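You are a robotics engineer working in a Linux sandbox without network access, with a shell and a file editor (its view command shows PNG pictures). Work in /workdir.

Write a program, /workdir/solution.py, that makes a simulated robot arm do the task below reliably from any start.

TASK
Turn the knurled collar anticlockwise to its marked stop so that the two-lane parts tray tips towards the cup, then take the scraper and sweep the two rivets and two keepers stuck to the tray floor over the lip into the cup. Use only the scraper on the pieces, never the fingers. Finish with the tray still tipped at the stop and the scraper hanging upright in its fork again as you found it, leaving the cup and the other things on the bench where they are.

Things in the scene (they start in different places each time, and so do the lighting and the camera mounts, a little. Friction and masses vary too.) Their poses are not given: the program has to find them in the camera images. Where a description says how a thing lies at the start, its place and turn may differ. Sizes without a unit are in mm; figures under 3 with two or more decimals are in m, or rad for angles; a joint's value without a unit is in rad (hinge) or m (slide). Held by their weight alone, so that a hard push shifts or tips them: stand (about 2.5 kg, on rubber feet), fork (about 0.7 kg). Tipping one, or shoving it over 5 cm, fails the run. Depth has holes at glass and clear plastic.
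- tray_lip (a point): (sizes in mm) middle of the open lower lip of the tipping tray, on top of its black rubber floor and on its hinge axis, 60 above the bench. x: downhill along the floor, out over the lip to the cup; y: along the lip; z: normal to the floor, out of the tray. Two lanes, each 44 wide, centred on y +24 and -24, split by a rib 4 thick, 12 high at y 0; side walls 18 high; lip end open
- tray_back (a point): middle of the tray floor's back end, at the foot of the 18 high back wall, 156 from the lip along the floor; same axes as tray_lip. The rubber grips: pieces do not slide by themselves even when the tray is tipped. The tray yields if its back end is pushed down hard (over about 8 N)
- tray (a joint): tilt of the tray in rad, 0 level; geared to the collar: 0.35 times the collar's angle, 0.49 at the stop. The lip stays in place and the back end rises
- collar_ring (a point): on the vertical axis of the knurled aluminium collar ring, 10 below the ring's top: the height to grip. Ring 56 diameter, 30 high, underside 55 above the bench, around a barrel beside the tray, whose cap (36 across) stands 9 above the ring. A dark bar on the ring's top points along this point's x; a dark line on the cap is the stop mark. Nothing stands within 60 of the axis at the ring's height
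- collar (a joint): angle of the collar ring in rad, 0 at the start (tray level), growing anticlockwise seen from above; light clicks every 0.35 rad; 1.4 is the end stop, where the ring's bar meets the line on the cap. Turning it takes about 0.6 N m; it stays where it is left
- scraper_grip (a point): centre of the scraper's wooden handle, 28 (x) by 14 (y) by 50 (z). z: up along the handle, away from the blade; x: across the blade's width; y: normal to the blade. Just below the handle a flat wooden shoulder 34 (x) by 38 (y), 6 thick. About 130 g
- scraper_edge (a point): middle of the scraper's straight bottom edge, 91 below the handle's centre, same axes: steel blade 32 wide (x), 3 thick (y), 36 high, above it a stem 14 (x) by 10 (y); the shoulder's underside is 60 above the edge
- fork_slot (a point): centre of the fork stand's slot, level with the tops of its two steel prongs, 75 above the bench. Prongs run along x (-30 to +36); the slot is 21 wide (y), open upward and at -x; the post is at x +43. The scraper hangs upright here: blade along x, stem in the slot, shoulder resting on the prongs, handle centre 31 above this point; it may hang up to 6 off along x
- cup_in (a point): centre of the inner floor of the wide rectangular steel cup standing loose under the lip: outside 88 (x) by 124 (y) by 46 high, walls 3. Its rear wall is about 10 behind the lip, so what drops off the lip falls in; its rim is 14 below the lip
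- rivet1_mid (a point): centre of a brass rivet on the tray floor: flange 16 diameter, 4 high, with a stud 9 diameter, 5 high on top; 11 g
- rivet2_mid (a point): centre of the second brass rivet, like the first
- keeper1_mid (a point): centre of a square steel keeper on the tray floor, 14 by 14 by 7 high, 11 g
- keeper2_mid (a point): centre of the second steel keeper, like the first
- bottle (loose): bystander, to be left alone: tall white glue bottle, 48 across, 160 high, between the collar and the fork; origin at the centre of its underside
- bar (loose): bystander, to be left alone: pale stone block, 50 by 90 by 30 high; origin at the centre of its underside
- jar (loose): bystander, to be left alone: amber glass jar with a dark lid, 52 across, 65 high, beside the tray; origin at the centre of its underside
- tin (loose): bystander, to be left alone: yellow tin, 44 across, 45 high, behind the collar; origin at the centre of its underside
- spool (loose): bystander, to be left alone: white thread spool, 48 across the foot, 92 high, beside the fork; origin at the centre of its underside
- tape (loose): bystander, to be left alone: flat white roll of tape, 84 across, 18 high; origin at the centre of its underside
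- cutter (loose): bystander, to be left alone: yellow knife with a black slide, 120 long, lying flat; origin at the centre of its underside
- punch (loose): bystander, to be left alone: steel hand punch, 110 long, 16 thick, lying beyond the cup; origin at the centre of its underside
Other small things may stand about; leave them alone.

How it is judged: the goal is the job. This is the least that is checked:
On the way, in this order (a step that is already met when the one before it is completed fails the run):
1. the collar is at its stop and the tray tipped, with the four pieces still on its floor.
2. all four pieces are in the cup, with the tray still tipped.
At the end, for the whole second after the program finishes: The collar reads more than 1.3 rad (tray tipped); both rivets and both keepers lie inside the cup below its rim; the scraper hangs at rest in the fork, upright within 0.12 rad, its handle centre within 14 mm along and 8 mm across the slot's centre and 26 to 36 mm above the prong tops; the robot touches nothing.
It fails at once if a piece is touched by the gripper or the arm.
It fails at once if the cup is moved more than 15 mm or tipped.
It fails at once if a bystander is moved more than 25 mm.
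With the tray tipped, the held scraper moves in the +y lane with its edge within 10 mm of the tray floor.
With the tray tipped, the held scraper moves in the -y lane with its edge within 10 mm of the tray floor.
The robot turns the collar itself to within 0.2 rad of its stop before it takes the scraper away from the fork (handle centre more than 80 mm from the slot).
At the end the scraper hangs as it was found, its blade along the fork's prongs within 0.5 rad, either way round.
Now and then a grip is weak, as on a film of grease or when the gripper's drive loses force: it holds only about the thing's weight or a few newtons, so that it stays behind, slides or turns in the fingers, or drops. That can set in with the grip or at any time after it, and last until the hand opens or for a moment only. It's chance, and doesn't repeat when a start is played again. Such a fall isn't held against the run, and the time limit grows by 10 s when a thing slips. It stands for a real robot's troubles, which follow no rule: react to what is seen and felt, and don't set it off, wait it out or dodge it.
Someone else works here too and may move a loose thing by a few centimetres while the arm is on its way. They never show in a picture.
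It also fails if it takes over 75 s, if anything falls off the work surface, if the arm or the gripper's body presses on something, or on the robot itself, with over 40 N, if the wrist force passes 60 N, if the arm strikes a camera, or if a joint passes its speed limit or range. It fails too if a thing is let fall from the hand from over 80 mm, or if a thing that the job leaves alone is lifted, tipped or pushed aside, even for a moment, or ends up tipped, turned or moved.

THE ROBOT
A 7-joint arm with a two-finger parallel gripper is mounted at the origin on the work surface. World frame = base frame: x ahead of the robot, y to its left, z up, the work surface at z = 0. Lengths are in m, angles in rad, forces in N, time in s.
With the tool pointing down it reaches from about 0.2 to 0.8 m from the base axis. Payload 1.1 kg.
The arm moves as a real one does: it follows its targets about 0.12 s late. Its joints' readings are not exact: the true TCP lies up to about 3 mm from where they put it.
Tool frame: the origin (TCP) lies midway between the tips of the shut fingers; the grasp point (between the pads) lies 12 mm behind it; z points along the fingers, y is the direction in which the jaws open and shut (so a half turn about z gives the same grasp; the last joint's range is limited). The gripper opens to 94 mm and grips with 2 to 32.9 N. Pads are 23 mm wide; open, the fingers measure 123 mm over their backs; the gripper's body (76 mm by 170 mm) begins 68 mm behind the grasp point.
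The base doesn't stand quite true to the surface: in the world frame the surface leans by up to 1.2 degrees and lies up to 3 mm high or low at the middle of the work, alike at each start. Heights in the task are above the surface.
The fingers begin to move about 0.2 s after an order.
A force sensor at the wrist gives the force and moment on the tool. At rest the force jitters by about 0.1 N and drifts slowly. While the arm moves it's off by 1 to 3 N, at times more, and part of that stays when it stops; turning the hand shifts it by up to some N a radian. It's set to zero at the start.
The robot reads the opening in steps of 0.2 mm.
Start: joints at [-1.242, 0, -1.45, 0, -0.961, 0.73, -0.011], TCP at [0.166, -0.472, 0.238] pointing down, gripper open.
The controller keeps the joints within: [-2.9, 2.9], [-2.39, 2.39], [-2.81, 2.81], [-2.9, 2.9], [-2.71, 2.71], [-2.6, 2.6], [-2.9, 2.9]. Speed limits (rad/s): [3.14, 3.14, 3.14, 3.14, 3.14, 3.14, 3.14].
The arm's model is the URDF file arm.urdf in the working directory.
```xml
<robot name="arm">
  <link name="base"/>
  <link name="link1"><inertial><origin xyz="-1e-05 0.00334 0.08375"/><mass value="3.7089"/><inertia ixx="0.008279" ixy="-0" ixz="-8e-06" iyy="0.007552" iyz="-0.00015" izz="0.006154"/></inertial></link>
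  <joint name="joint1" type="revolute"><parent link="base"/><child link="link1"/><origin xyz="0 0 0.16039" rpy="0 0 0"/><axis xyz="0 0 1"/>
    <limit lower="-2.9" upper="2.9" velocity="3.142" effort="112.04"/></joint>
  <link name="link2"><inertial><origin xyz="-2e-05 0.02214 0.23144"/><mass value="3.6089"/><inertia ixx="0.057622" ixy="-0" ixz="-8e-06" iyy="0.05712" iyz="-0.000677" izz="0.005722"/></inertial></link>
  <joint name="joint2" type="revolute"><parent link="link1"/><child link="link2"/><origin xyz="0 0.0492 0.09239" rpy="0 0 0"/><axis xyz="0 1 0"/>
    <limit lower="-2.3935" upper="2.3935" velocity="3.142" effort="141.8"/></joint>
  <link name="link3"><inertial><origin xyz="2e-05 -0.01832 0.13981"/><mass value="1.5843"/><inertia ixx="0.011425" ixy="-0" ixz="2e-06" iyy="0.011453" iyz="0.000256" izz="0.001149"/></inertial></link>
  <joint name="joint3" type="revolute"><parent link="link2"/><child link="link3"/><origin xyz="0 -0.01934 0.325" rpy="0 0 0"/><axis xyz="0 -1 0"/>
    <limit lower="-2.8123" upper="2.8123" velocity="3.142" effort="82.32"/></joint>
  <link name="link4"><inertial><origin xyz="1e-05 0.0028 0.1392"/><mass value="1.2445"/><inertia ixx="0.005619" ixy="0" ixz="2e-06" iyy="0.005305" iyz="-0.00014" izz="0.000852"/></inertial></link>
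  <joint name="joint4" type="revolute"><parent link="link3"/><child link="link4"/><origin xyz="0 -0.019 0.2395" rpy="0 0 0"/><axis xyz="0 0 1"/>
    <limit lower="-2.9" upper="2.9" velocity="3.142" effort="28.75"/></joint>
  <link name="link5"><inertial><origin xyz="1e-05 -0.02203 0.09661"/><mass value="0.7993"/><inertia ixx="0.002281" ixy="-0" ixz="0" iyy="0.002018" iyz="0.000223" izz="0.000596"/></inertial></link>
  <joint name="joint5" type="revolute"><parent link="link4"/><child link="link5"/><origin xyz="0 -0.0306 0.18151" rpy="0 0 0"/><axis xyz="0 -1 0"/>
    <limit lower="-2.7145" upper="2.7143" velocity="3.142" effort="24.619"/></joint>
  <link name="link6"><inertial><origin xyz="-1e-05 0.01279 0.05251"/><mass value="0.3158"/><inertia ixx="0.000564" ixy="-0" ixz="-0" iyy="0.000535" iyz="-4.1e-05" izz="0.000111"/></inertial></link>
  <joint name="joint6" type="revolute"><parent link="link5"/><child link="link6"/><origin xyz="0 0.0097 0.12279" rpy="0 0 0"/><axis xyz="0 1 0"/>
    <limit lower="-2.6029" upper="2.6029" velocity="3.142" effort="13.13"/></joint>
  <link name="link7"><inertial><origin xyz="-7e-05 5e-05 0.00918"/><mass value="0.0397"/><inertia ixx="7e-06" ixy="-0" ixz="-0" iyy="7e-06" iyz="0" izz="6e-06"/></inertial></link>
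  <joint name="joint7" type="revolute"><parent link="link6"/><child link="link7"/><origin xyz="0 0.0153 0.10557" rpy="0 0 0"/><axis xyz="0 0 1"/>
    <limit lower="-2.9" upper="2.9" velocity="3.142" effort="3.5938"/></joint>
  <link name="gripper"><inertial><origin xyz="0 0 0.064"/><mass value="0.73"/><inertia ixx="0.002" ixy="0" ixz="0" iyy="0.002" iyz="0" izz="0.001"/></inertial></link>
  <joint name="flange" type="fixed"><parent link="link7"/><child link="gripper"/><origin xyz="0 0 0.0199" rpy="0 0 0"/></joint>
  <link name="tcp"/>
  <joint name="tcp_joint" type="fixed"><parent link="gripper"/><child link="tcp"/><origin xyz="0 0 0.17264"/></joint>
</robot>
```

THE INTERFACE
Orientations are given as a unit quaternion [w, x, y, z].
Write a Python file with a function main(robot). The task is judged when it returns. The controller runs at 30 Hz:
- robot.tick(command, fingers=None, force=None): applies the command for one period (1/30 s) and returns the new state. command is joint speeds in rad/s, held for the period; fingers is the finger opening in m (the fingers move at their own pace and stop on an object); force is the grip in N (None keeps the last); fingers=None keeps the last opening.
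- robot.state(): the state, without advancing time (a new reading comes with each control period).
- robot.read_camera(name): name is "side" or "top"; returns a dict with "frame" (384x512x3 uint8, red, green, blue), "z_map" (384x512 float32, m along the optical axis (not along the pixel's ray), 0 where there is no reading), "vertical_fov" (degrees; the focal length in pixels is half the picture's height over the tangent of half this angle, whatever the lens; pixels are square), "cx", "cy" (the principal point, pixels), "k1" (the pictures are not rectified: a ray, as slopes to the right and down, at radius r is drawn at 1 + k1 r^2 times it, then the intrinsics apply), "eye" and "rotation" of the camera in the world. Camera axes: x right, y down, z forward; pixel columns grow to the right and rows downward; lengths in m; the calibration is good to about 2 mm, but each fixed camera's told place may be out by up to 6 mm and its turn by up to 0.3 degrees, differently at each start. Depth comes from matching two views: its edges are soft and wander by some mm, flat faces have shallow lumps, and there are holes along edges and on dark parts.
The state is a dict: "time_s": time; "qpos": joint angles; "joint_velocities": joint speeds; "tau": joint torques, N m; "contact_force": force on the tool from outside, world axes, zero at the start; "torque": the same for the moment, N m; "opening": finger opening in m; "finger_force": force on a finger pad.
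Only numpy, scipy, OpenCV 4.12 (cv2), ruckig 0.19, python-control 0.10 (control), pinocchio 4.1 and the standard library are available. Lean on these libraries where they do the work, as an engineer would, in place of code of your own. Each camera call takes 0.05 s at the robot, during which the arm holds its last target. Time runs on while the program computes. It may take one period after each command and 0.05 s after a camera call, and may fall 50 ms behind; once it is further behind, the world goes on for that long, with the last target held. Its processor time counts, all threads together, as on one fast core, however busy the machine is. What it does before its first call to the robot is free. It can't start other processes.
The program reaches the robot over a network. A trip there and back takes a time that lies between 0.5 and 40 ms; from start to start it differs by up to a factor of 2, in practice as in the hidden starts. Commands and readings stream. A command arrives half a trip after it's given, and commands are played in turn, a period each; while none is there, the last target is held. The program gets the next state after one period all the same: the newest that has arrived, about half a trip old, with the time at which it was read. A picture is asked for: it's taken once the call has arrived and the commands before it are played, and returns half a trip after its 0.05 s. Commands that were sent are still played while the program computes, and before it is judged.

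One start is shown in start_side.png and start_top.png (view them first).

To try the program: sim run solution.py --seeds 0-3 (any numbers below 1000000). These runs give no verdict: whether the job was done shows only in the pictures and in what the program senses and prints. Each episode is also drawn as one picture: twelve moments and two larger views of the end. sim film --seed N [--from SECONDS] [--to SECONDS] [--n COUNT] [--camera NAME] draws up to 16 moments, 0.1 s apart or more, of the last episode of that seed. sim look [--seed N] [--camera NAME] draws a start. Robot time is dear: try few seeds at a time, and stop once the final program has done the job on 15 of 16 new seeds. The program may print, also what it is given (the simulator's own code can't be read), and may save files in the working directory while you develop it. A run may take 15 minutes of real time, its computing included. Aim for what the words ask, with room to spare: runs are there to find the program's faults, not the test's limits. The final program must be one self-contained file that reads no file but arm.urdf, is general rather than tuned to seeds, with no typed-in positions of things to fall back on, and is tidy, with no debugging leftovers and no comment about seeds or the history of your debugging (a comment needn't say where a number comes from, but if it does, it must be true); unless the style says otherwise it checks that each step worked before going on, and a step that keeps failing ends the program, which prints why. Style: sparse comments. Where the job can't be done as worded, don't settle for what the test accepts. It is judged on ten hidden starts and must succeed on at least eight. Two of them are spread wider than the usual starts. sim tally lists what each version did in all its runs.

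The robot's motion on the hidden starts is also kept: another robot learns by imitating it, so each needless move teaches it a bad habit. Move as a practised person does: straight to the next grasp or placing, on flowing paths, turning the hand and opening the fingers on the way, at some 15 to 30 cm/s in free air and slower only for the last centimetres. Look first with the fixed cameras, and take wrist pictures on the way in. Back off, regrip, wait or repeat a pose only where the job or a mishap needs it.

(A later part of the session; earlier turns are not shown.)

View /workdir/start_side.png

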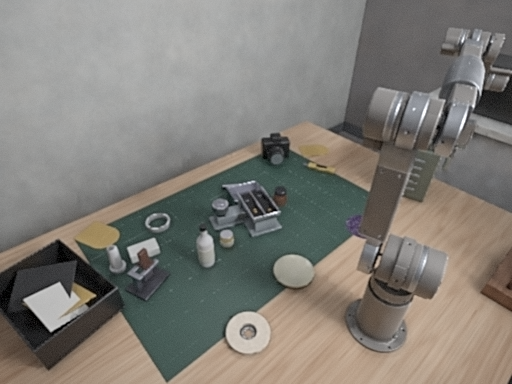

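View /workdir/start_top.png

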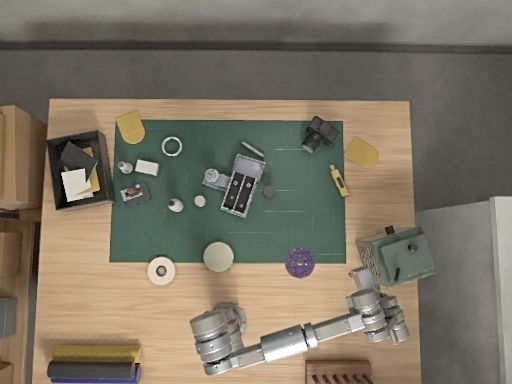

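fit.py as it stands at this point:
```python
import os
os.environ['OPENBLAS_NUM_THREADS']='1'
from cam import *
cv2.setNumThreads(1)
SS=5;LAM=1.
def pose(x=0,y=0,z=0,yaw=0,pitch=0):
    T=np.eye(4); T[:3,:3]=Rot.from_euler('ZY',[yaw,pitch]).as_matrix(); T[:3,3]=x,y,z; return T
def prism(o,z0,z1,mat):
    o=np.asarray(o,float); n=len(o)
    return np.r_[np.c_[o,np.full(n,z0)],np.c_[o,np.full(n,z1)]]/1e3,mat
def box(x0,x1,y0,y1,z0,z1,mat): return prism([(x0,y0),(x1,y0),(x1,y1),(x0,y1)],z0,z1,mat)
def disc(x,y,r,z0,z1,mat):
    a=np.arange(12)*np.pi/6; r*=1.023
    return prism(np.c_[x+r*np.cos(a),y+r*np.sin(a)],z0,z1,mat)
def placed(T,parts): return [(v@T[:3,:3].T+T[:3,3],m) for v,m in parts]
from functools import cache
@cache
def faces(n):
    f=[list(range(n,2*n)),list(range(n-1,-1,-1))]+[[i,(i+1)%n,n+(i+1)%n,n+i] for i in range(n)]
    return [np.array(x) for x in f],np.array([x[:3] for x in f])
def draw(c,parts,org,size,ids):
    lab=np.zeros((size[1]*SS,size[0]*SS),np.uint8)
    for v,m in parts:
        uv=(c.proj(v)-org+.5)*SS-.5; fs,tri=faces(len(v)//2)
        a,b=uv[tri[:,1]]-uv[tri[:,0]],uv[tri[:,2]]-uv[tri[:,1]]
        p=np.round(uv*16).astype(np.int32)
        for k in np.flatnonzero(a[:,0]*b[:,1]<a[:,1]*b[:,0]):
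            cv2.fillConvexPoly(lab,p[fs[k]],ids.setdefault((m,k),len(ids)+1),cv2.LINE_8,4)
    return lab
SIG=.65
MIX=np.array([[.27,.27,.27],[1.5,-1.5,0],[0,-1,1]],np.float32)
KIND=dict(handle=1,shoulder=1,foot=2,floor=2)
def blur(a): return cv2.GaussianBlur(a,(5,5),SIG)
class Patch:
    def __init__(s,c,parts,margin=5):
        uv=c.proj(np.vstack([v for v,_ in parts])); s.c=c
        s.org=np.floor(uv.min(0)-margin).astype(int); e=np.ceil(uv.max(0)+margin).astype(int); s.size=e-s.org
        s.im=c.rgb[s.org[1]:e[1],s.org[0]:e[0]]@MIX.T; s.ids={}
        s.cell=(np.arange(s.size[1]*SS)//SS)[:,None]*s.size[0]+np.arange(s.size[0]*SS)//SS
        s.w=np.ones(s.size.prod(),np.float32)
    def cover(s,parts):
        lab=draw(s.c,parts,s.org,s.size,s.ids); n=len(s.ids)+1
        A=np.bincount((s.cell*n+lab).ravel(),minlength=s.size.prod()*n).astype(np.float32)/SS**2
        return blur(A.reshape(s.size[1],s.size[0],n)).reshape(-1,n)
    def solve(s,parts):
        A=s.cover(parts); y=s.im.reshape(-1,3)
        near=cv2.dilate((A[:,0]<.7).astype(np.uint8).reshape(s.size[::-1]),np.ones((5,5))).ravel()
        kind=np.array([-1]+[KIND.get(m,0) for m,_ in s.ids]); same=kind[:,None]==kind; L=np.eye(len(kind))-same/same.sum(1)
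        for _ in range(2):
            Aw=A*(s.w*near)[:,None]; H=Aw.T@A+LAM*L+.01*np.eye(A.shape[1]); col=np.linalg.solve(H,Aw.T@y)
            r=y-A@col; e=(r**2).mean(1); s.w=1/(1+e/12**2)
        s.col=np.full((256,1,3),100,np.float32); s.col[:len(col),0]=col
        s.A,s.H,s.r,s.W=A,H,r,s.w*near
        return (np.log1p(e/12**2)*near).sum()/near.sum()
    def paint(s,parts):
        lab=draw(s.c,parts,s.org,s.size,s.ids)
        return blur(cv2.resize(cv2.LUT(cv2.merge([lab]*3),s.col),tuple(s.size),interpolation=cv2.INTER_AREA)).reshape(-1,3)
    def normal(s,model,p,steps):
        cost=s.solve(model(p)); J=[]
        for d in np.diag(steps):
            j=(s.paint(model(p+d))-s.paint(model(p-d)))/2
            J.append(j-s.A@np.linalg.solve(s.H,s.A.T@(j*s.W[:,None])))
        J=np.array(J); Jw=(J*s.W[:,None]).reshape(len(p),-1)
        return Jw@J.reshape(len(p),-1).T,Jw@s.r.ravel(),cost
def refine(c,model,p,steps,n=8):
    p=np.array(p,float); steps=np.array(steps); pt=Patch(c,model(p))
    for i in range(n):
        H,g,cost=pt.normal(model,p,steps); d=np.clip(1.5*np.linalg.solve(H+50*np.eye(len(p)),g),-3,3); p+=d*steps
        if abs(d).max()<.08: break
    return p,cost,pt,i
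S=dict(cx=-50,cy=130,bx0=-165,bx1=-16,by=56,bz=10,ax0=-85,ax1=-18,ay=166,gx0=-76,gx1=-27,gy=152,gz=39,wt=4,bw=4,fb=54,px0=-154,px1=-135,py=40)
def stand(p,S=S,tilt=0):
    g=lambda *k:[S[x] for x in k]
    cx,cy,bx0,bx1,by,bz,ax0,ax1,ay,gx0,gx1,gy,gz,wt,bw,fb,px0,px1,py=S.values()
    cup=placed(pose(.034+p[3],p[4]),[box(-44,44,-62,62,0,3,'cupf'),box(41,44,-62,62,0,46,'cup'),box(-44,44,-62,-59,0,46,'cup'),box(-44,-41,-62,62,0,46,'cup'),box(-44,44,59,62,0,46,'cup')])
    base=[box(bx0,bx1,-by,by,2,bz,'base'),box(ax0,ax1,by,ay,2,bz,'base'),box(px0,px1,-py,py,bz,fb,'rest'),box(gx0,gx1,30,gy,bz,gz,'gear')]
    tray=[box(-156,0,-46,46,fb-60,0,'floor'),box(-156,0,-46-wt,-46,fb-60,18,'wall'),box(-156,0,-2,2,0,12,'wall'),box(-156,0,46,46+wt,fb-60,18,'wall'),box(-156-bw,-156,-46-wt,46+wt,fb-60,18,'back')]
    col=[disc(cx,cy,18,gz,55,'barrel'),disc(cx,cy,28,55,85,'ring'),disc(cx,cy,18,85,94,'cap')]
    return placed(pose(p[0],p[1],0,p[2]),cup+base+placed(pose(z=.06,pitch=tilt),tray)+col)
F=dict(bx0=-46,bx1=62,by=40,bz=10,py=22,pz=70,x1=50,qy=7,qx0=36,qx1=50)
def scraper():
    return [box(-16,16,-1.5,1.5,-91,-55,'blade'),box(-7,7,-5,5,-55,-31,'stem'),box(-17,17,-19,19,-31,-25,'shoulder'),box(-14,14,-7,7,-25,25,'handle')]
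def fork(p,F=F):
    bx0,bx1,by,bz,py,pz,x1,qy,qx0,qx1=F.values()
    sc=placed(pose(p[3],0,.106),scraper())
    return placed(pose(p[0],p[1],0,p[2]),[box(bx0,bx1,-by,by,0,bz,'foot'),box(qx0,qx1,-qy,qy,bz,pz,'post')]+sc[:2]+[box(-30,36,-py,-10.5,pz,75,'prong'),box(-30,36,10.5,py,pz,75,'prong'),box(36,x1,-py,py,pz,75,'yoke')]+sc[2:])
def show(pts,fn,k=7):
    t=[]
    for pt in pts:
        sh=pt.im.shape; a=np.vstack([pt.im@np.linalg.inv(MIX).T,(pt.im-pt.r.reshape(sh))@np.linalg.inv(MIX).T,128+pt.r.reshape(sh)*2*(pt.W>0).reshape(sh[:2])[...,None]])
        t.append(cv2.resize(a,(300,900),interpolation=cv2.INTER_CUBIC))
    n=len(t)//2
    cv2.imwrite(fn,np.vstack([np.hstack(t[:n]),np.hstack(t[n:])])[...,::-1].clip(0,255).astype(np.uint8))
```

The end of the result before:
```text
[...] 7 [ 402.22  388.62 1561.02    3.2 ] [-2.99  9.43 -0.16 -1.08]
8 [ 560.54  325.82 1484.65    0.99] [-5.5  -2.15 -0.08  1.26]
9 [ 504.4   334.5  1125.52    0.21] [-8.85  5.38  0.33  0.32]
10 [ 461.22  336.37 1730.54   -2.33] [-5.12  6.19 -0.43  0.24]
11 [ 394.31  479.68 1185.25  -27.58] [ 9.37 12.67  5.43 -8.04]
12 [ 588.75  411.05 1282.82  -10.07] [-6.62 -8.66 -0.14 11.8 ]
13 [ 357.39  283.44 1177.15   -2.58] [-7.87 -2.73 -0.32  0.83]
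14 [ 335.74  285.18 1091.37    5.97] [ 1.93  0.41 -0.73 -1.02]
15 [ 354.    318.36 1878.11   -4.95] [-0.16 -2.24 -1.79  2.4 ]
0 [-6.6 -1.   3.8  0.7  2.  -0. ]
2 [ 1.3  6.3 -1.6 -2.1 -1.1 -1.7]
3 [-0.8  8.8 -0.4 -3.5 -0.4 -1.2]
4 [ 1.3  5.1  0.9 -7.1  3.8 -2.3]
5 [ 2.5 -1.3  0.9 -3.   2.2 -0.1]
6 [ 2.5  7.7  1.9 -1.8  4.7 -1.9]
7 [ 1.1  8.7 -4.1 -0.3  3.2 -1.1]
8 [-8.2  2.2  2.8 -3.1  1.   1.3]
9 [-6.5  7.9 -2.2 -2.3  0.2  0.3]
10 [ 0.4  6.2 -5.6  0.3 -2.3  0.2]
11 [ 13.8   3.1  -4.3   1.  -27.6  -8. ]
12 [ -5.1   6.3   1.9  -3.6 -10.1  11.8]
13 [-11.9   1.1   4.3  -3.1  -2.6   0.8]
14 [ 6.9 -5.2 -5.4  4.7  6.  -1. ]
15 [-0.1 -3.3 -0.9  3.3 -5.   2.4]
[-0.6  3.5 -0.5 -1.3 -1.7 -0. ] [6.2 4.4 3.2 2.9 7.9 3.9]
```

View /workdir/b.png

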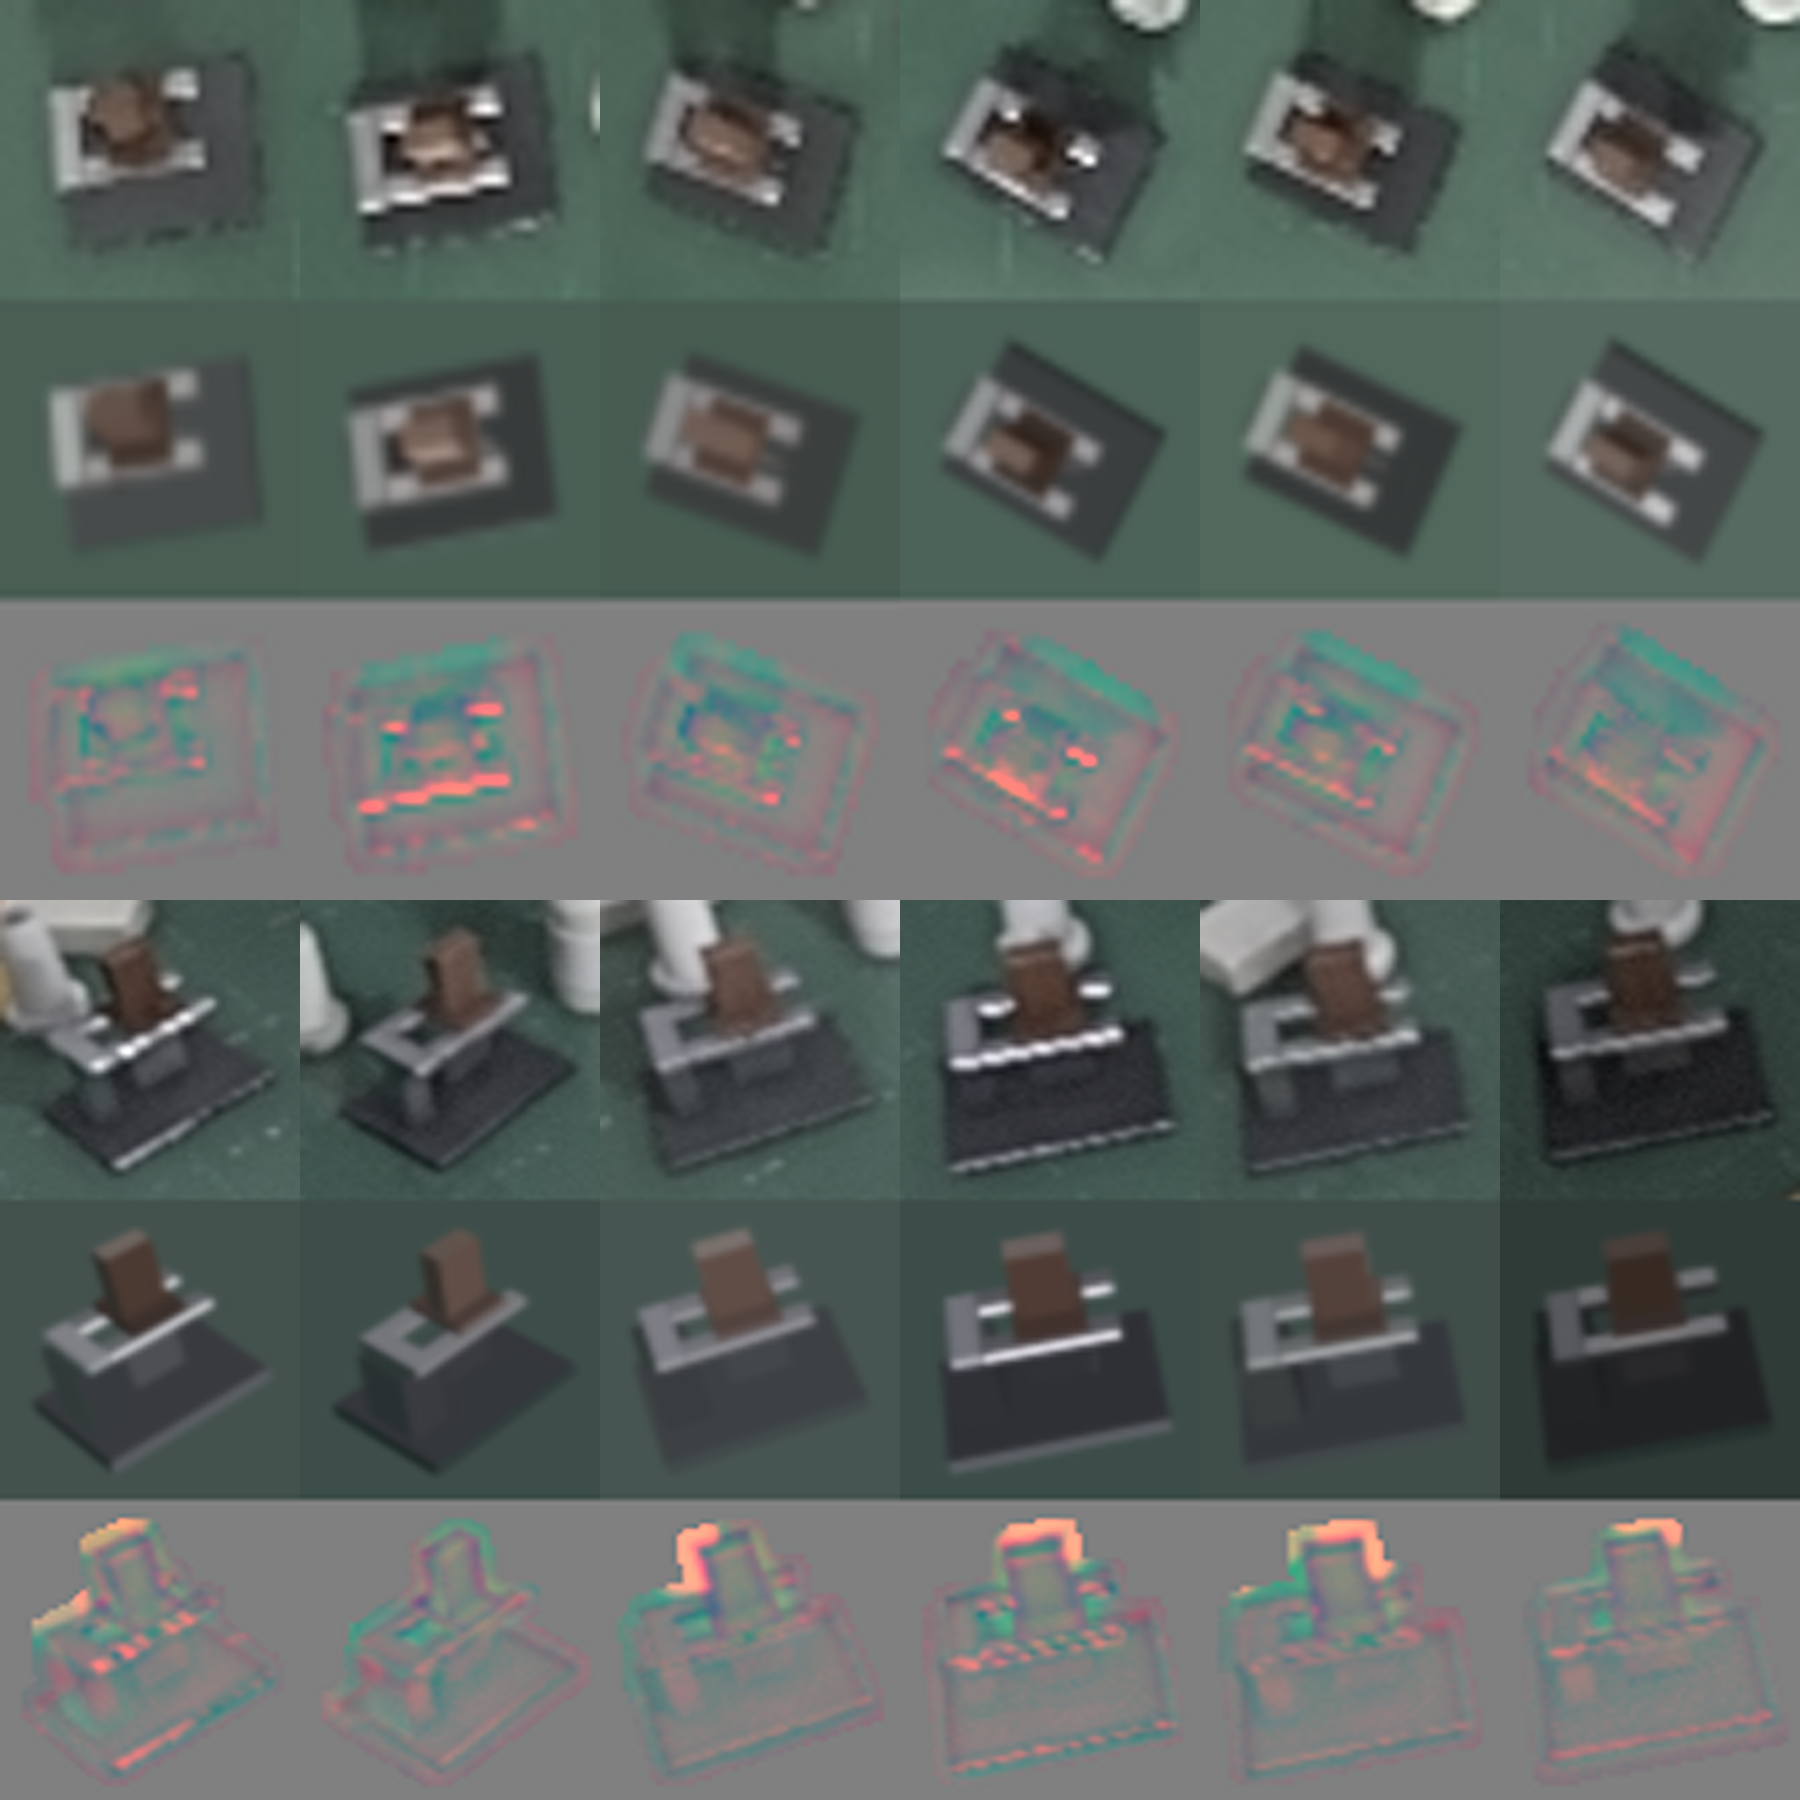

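```bash
cd /workdir; cat > core.py <<'E'
import os

os.environ["OPENBLAS_NUM_THREADS"] = os.environ["OMP_NUM_THREADS"] = "1"

from functools import cache

import cv2
import numpy as np
import pinocchio as pin
from scipy.spatial.transform import Rotation

cv2.setNumThreads(1)

DT = 1 / 30
MM = 1e-3
X, Y, Z = np.eye(3)

TRAY_STOP, COLLAR_STOP = 0.49, 1.4
LIP_HEIGHT, TRAY_LENGTH, LANE_Y = 60 * MM, 156 * MM, 24 * MM
COLLAR_AT = np.array([-50.5, 130, 75]) * MM  # from the bench below the lip
HANDLE_HEIGHT, EDGE_DROP = 106 * MM, 91 * MM


class Failure(Exception):
    pass


def frame(xyz=(0, 0, 0), yaw=0.0, pitch=0.0, roll=0.0):
    T = np.eye(4)
    T[:3, :3], T[:3, 3] = pin.rpy.rpyToMatrix(float(roll), float(pitch), float(yaw)), xyz
    return T


def apply(T, points):
    return np.asarray(points) @ T[:3, :3].T + T[:3, 3]


def wrap(angle, period=2 * np.pi):
    return (angle + period / 2) % period - period / 2


# Shapes: lists of (prism vertices, material), in drawing order; sizes in mm.

def prism(outline, z0, z1, material):
    return np.array([(x, y, z) for z in (z0, z1) for x, y in outline]) * MM, material


def box(x0, x1, y0, y1, z0, z1, material):
    return prism([(x0, y0), (x1, y0), (x1, y1), (x0, y1)], z0, z1, material)


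def disc(radius, z0, z1, material):
    a = np.arange(12) * np.pi / 6
    return prism(1.023 * radius * np.c_[np.cos(a), np.sin(a)], z0, z1, material)


def placed(T, shape):
    return [(apply(T, vertices), material) for vertices, material in shape]


CUP = [box(-44, 44, -62, 62, 0, 3, "cup floor"), box(41, 44, -62, 62, 0, 46, "cup"),
       box(-44, 44, -62, -59, 0, 46, "cup"), box(-44, -41, -62, 62, 0, 46, "cup"),
       box(-44, 44, 59, 62, 0, 46, "cup")]
BASE = [box(-165, -16, -56, 56, 2, 11, "base"), box(-86, -21, 56, 166, 2, 11, "base"),
        box(-154, -125, -41, 41, 11, 55, "rest"), box(-80, -28, 30, 151, 11, 39, "gear")]
TRAY = [box(-156, 0, -46, 46, -4, 0, "floor"), box(-156, 0, -50, -46, -4, 18, "wall"),
        box(-156, 0, -2, 2, 0, 12, "wall"), box(-156, 0, 46, 50, -4, 18, "wall"),
        box(-160.5, -156, -50, 50, -4, 18, "back")]
COLLAR = placed(frame(COLLAR_AT * (1, 1, 0)),
                [disc(18, 39, 55, "barrel"), disc(28, 55, 85, "ring"), disc(18, 85, 94, "cap")])
FOOT = [box(-45, 63, -40, 40, 0, 10, "foot"), box(36, 50, -8, 8, 10, 69, "post")]
PRONGS = [box(-30, 36, -22, -10.5, 69, 75, "prong"), box(-30, 36, 10.5, 22, 69, 75, "prong"),
          box(36, 50, -22, 22, 69, 75, "yoke")]
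SCRAPER = [box(-16, 16, -1.5, 1.5, -91, -55, "blade"), box(-7, 7, -5, 5, -55, -31, "stem"),
           box(-17, 17, -19, 19, -31, -25, "shoulder"), box(-14, 14, -7, 7, -25, 25, "handle")]
TONE = {"handle": "wood", "shoulder": "wood", "foot": "dark", "floor": "dark"}


def ground(p):
    return frame((p[0], p[1], 0), p[2])


def stand_shape(p, tilt=0.0):
    tray = placed(frame(LIP_HEIGHT * Z, pitch=tilt), TRAY)
    return placed(ground(p), placed(frame(34 * MM * X), CUP) + BASE + tray + COLLAR)


def fork_shape(p):
    """p: x, y, yaw and, if the scraper hangs there, its offset along the slot."""
    scraper = placed(frame((p[3], 0, HANDLE_HEIGHT)), SCRAPER) if len(p) > 3 else []
    return placed(ground(p), FOOT + scraper[:2] + PRONGS + scraper[2:])


@cache
def prism_faces(n):
    faces = [np.arange(n, 2 * n), np.arange(n)[::-1]]
    faces += [np.array([i, (i + 1) % n, n + (i + 1) % n, n + i]) for i in range(n)]
    return faces, np.array([f[:3] for f in faces])


class Camera:
    """A fixed camera, its pose expressed in the bench frame (z = 0 on the bench)."""

    def __init__(self, robot, name):
        self.robot, self.name = robot, name
        shot = self.shoot(2)
        rows, cols = self.depth.shape
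        self.focal = rows / 2 / np.tan(np.radians(shot["vertical_fov"]) / 2)
        self.centre, self.k1 = np.array([shot["cx"], shot["cy"]]), shot["k1"]
        self.pose = frame(shot["eye"])
        self.pose[:3, :3] = Rotation.from_quat(np.roll(shot["rotation"], -1)).as_matrix()
        drawn = ((np.dstack(np.meshgrid(np.arange(cols), np.arange(rows))) - self.centre) / self.focal).astype(np.float32)
        slopes = drawn
        for _ in range(2):
            slopes = drawn / (1 + self.k1 * (slopes[..., :1] ** 2 + slopes[..., 1:] ** 2))
        self.rays = np.dstack([slopes, np.ones((rows, cols), np.float32)])
        self.plane = self.fit_bench()
        self.pose = np.linalg.inv(bench_frame(self.plane)) @ self.pose

    def shoot(self, count=1):
        shots = [self.robot.read_camera(self.name) for _ in range(count)]
        self.rgb = sum(s["frame"].astype(np.float32) for s in shots) / count
        seen = sum((s["z_map"] > 0).astype(np.float32) for s in shots)
        self.depth = sum(s["z_map"] for s in shots) / np.where(seen > 0, seen, np.nan)
        return shots[0]

    def points(self):
        return apply(self.pose, self.rays * self.depth[..., None])

    def project(self, points):
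        local = (points - self.pose[:3, 3]) @ self.pose[:3, :3]
        slopes = local[..., :2] / local[..., 2:]
        return slopes * (1 + self.k1 * (slopes ** 2).sum(-1, keepdims=True)) * self.focal + self.centre

    def fit_bench(self):
        P = self.points()[::2, ::2].reshape(-1, 3)
        P = P[(P[:, 0] > 0.1) & (np.hypot(P[:, 0], P[:, 1]) < 0.8) & (abs(P[:, 2]) < 0.04)]
        A, keep = np.c_[P[:, :2] - WORK_MIDDLE, np.ones(len(P))], slice(None)
        for band in (12, 8, 6, 5, 5):
            plane = np.linalg.lstsq(A[keep], P[keep, 2], rcond=None)[0]
            keep = abs(P[:, 2] - A @ plane) < band * MM
        return plane


WORK_MIDDLE = np.array([0.5, 0.0])


def bench_frame(plane):
    """Bench to world, from the bench's two slopes and its height at the middle of the reach."""
    return frame((*WORK_MIDDLE, plane[2]), 0, -plane[0], plane[1]) @ frame((*-WORK_MIDDLE, 0))


class HeightMap:
    CELL, CORNER, SIZE = 5 * MM, np.array([0.05, -0.75]), (170, 300)

    def __init__(self, camera):
        P = camera.points().reshape(-1, 3)
        P = P[np.isfinite(P[:, 2])]
        cells = np.round((P[:, :2] - self.CORNER) / self.CELL).astype(int)
        inside = ((cells >= 0) & (cells < self.SIZE)).all(1)
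        z = np.full(self.SIZE, -1, np.float32)
        np.maximum.at(z, tuple(cells[inside].T), P[inside, 2].astype(np.float32))
        self.z = np.where(z > -1, z, cv2.dilate(z, np.ones((3, 3)))).clip(0)
        self.xy = self.CORNER + self.CELL * np.dstack(np.indices(self.SIZE))

    def match(self, shape, turns, allowed=True):
        """The x, y, yaw at which the shape best explains the heights, and the rms misfit."""
        half = int(max(np.hypot(*v[:, :2].T).max() for v, _ in shape) / self.CELL) + 4
        z, best = np.pad(self.z.clip(0, 0.17), half), []
        for yaw in np.arange(turns) * 2 * np.pi / turns:
            model = np.zeros((2 * half + 1,) * 2, np.float32)
            for v, _ in placed(frame(yaw=yaw), shape):
                outline = np.round(16 * (v[len(v) // 2:, 1::-1] / self.CELL + half)).astype(np.int32)
                cv2.fillConvexPoly(model, outline, v[-1, 2], cv2.LINE_8, 4)
            mask = cv2.dilate(np.float32(model > 0), np.ones((5, 5)))
            model = cv2.GaussianBlur(model, (0, 0), 1)
            cost = (cv2.matchTemplate(z * z, mask, cv2.TM_CCORR) + (model ** 2 * mask).sum()
                    - 2 * cv2.matchTemplate(z, model * mask, cv2.TM_CCORR)) / mask.sum()
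            cost = np.where(allowed, cost, 1)
            at = np.unravel_index(cost.argmin(), cost.shape)
            best.append((cost[at], *self.xy[at], wrap(yaw)))
        cost, *p = min(best)
        return np.array(p), np.sqrt(cost)


class Patch:
    """Compares a drawn shape with a piece of a picture; each face takes the colour that fits."""
    FINE, NOISE, MARGIN = 5, 10, 7
    MIX = np.array([[0.45, 0.45, 0.45], [1.5, -1.5, 0], [0, -1, 1]], np.float32)
    BLUR = (0.6, 1.0)  # pixels: brightness, colour

    def __init__(self, camera, shape):
        uv = camera.project(np.vstack([v for v, _ in shape]))
        self.corner = np.floor(uv.min(0)).astype(int) - self.MARGIN
        self.size = np.ceil(uv.max(0)).astype(int) + self.MARGIN - self.corner
        self.camera, self.labels = camera, {}
        self.picture = self.crop((0, 0))
        cols, rows = (np.arange(n * self.FINE) // self.FINE for n in self.size)
        self.pixel = rows[:, None] * self.size[0] + cols
        self.trust = np.ones(self.size.prod(), np.float32)

    def crop(self, shift):
        middle = self.corner + shift + (self.size - 1) / 2
        return cv2.getRectSubPix(self.camera.rgb, self.size, middle).reshape(-1, 3) @ self.MIX.T

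    def draw(self, shape):
        labels = np.zeros(self.pixel.shape, np.uint8)
        for vertices, material in shape:
            uv = (self.camera.project(vertices) - self.corner + 0.5) * self.FINE - 0.5
            faces, first = prism_faces(len(uv) // 2)
            a, b = uv[first[:, 1]] - uv[first[:, 0]], uv[first[:, 2]] - uv[first[:, 1]]
            uv = np.round(16 * uv).astype(np.int32)
            for k in np.flatnonzero(a[:, 0] * b[:, 1] < a[:, 1] * b[:, 0]):
                label = self.labels.setdefault((material, k), len(self.labels) + 1)
                cv2.fillConvexPoly(labels, uv[faces[k]], label, cv2.LINE_8, 4)
        return labels

    def cover(self, shape):
        labels, n = self.draw(shape), len(self.labels) + 1
        share = np.bincount((self.pixel * n + labels).ravel(), minlength=self.size.prod() * n)
        share = share.reshape(*self.size[::-1], n).astype(np.float32) / self.FINE ** 2
        self.near = cv2.dilate(np.float32(share[..., 0] < 0.7), np.ones((5, 5))).ravel()
        self.share = [cv2.GaussianBlur(share, (5, 5), b).reshape(-1, n) for b in self.BLUR]
        tone = np.array(["bench"] + [TONE.get(material, "metal") for material, _ in self.labels])
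        alike = tone[:, None] == tone
        self.prior = 1.01 * np.eye(n) - alike / alike.sum(1)

    def weigh(self, weight):
        weighted = [A.T * weight for A in self.share]
        self.solvers = [np.linalg.inv(W @ A + self.prior).astype(np.float32) @ W
                        for W, A in zip(weighted, self.share)]

    def explain(self, picture):
        colours = self.solvers[0] @ picture[:, :1], self.solvers[1] @ picture[:, 1:]
        return np.hstack(colours), picture - np.hstack([A @ c for A, c in zip(self.share, colours)])

    def misfit(self, residual):
        return np.log1p((residual ** 2).mean(1) / self.NOISE ** 2) @ self.near / self.near.sum()

    def paint(self, shape, palette):
        fine = cv2.LUT(cv2.merge([self.draw(shape)] * 3), palette)
        sharp = cv2.resize(fine, self.size, interpolation=cv2.INTER_AREA)
        bright, colour = (cv2.GaussianBlur(sharp, (5, 5), b).reshape(-1, 3) for b in self.BLUR)
        return np.c_[bright[:, 0], colour[:, 1:]]

    def best_shift(self, shape, reach):
        self.cover(shape)
        self.weigh(self.near)
        shifts = [(i, j) for i in range(-reach, reach + 1) for j in range(-reach, reach + 1)]
        return np.array(min(shifts, key=lambda s: self.misfit(self.explain(self.crop(s))[1])))

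    def step(self, shape_of, p, steps):
        """One robust Gauss-Newton step, in units of steps."""
        self.cover(shape_of(p))
        self.weigh(self.trust * self.near)
        colours, residual = self.explain(self.picture)
        self.trust = 1 / (1 + (residual ** 2).mean(1) / self.NOISE ** 2)
        self.residual = residual
        palette = np.tile(colours.mean(0), (256, 1, 1))
        palette[:len(colours), 0] = colours
        J = np.array([self.explain(self.paint(shape_of(p + d), palette) - self.paint(shape_of(p - d), palette))[1] / 2
                      for d in np.diag(steps)])
        Jw = (J * (self.trust * self.near)[:, None]).reshape(len(p), -1)
        H = Jw @ J.reshape(len(p), -1).T + 30 * np.eye(len(p))
        return np.clip(1.4 * np.linalg.solve(H, Jw @ residual.ravel()), -3, 3), self.misfit(residual)


def fit(camera, shape_of, p, steps, reach=0, rounds=8):
    """Refines p; with a reach (pixels), first searches over its leading x and y."""
    p = np.array(p, float)
    if reach:
        shape = shape_of(p)
        at = np.vstack([v for v, _ in shape]).mean(0)
        per_mm = (camera.project(at + MM * np.eye(3)[:2]) - camera.project(at)).T
        p[:2] += MM * np.linalg.solve(per_mm, Patch(camera, shape).best_shift(shape, reach))
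    patch = Patch(camera, shape_of(p))
    for _ in range(rounds):
        move, misfit = patch.step(shape_of, p, steps)
        p += move * steps
        if abs(move).max() < 0.12:
            break
    return p, misfit
E
cat > off.py <<'E'
from core import *
import pickle,time,sys
np.set_printoptions(precision=1,suppress=True,linewidth=200)
class R:
    def __init__(s,seed): s.d=pickle.load(open(f'data/s{seed}.pkl','rb')); s.i=0
    def read_camera(s,n): s.i+=1; return s.d[n][s.i%4]
def at(p,x,y): return apply(ground(p),(x,y,0))[:2]
o=[]
for s in range(16):
    r=R(s); t=[time.process_time()]; T=lambda:t.append(time.process_time())
    top,side=Camera(r,'top'),Camera(r,'side');T()
    hm=HeightMap(top); p,e=hm.match(stand_shape((0,0,0)),72)
    f,e2=hm.match(fork_shape((0,0,0,0)),36,np.linalg.norm(hm.xy-at(p,-.05,.04),axis=-1)>.15);T()
    st=np.array([MM,MM,.01]); a,c1=fit(top,stand_shape,p,st,2); b,c2=fit(side,stand_shape,a,st,5);T()
    st=np.array([MM,MM,.025,MM]); fa,c3=fit(top,fork_shape,[*f,0],st,2); g=fa.copy(); g[:2]+=b[:2]-a[:2]; fb,c4=fit(side,fork_shape,g,st,3);T()
    dc=at(b,-.05,.13)-at(a,-.05,.13); dh=at(fb,fb[3],0)-at(fa,fa[3],0)
    o.append(np.r_[dc*1e3,(dh-dc)*1e3,fa[3]*1e3,(fb[3]-fa[3])*1e3,np.degrees([b[2]-a[2],fb[2]-fa[2]])])
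    print(s,o[-1],(a-p)*[1e3,1e3,57],(fa[:3]-f)*[1e3,1e3,57],np.array([e,e2])*1e3,np.array([c1,c2,c3,c4])*10,np.diff(t)*1e3)
print(np.mean(o,0),np.std(o,0))
E
python off.py
```

```text
0 [-6.3 -1.3  2.9  0.5  1.8  0.   0.6  0.2] [-5.2  0.4 -1. ] [ -7.3 -10.5  -2.6] [ 8.7 12.6] [ 8.6 10.6  3.5  5.7] [ 33.  213.5 193.  103.2]
1 [-3.8 -6.9  1.  -2.5 -1.4  0.5  0.1  1.2] [-6.5  0.4 -0.6] [ 0.2 -5.7  6. ] [8.8 9.2] [9.3 6.1 5.2 3.3] [ 29.5 202.7 202.5 102.9]
2 [ 1.7  6.1 -2.3 -2.7 -0.3 -2.2  0.5  0.1] [-0.5  2.5  2.2] [-5.  -7.2 -4.1] [ 8.2 11.4] [7.3 9.2 3.9 4.7] [ 26.  199.7 153.2 101. ]
3 [-1.3  9.  -0.4 -3.5 -0.3 -1.1 -0.1 -0.6] [-0.9  1.4  3.2] [-3.1 -5.9  0.6] [ 9.6 10.1] [7.7 6.9 7.1 3.4] [ 23.9 199.  212.8  74. ]
4 [ 2.2  3.6 -5.6 -3.8  3.5 -1.8  0.5 -1. ] [-6.7 -0.5  1.2] [-2.5 -9.3  2.8] [ 9.3 12.9] [8.2 8.3 4.8 4.7] [ 24.6 199.7 180.3  56.2]
5 [ 3.  -2.1  0.4 -1.7  1.8  0.1  0.7 -0.2] [-5.7  0.3  0.2] [ 3.2 -8.6  1.1] [ 8.5 11.7] [7.2 5.9 7.1 5.9] [ 24.2 194.  143.   89.2]
6 [ 2.7  5.9  1.7  0.   4.9 -2.1 -0.2 -0.1] [-6.2 -4.3 -0.2] [  2.1 -11.2   6.1] [ 8.3 10.8] [7.1 6.7 3.  3.5] [ 24.8 197.5 205.8  82. ]
7 [ 1.1  8.5 -4.2 -0.4  4.1 -1.7  0.4 -0.6] [-6.5 -0.1 -1.6] [  2.4 -11.4  -0.1] [ 8.7 10.7] [8.  8.3 4.9 5.7] [ 23.5 200.5 164.8  74.9]
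8 [-7.8  2.1  1.3 -2.3  0.6  2.1 -0.1 -0.1] [-3.1 -4.1 -2.4] [-4.3 -4.   5. ] [ 9.  12.8] [7.1 7.3 3.2 3.7] [ 24.7 198.4 152.4  89.5]
9 [-7.   9.1 -8.  -0.5  0.   0.6  0.3 -0.7] [-3.9  4.4  2.1] [-5.5 -5.4 -5. ] [ 9.8 10.9] [7.4 6.5 5.3 4.7] [ 25.5 197.5 225.6  93.1]
10 [ 1.   5.3 -6.2  1.8 -2.   0.5  0.7 -0.9] [-7.5 -1.2 -0.7] [-3.6 -3.8 -0.7] [ 7.9 11.3] [6.9 4.6 3.3 4. ] [ 23.7 196.5 153.9  68. ]
11 [14.5  2.1 -0.1  0.   0.8 -0.6  0.3  1.3] [-7.3  1.3 -0.5] [ -1.2 -11.   -2.2] [ 9.2 11.1] [ 8.1  5.4 11.2  6.1] [ 25.  197.8 158.2  99.1]
12 [-4.7  4.7  0.7 -1.8  3.  -1.2  0.7  0.2] [-2.6 -2.9  0.7] [ -5.  -11.3   3. ] [ 8.7 11. ] [8.6 6.1 9.7 5.3] [ 24.5 194.6 187.2  68.5]
13 [-11.6  -0.1  -1.7   0.8  -2.2   0.6   0.5  -0.3] [-3.5  1.2  0. ] [ 1.9 -6.5 -3. ] [ 8.3 12.3] [6.8 7.8 6.6 5. ] [ 23.6 199.6 157.9  87.8]
14 [ 5.9 -4.6 -4.4  3.9  6.2 -1.1  0.2 -0.6] [-5.1  1.4  1.3] [ 0.6 -9.8 -7.4] [ 9.5 11.2] [7.4 4.8 7.  3.6] [ 24.3 193.4 204.2  76.5]
15 [ 0.3 -4.1 -1.3  4.1 -5.1  2.4 -0.2 -2. ] [-4.4  1.9  0.1] [-0.7 -1.8  7.7] [ 7.8 11.7] [7.6 5.  9.8 2.3] [ 23.1 196.6 161.1  78.1]
[-0.6  2.3 -1.6 -0.5  1.  -0.3  0.3 -0.3] [6.1 4.9 3.1 2.3 2.9 1.3 0.3 0.8]
```

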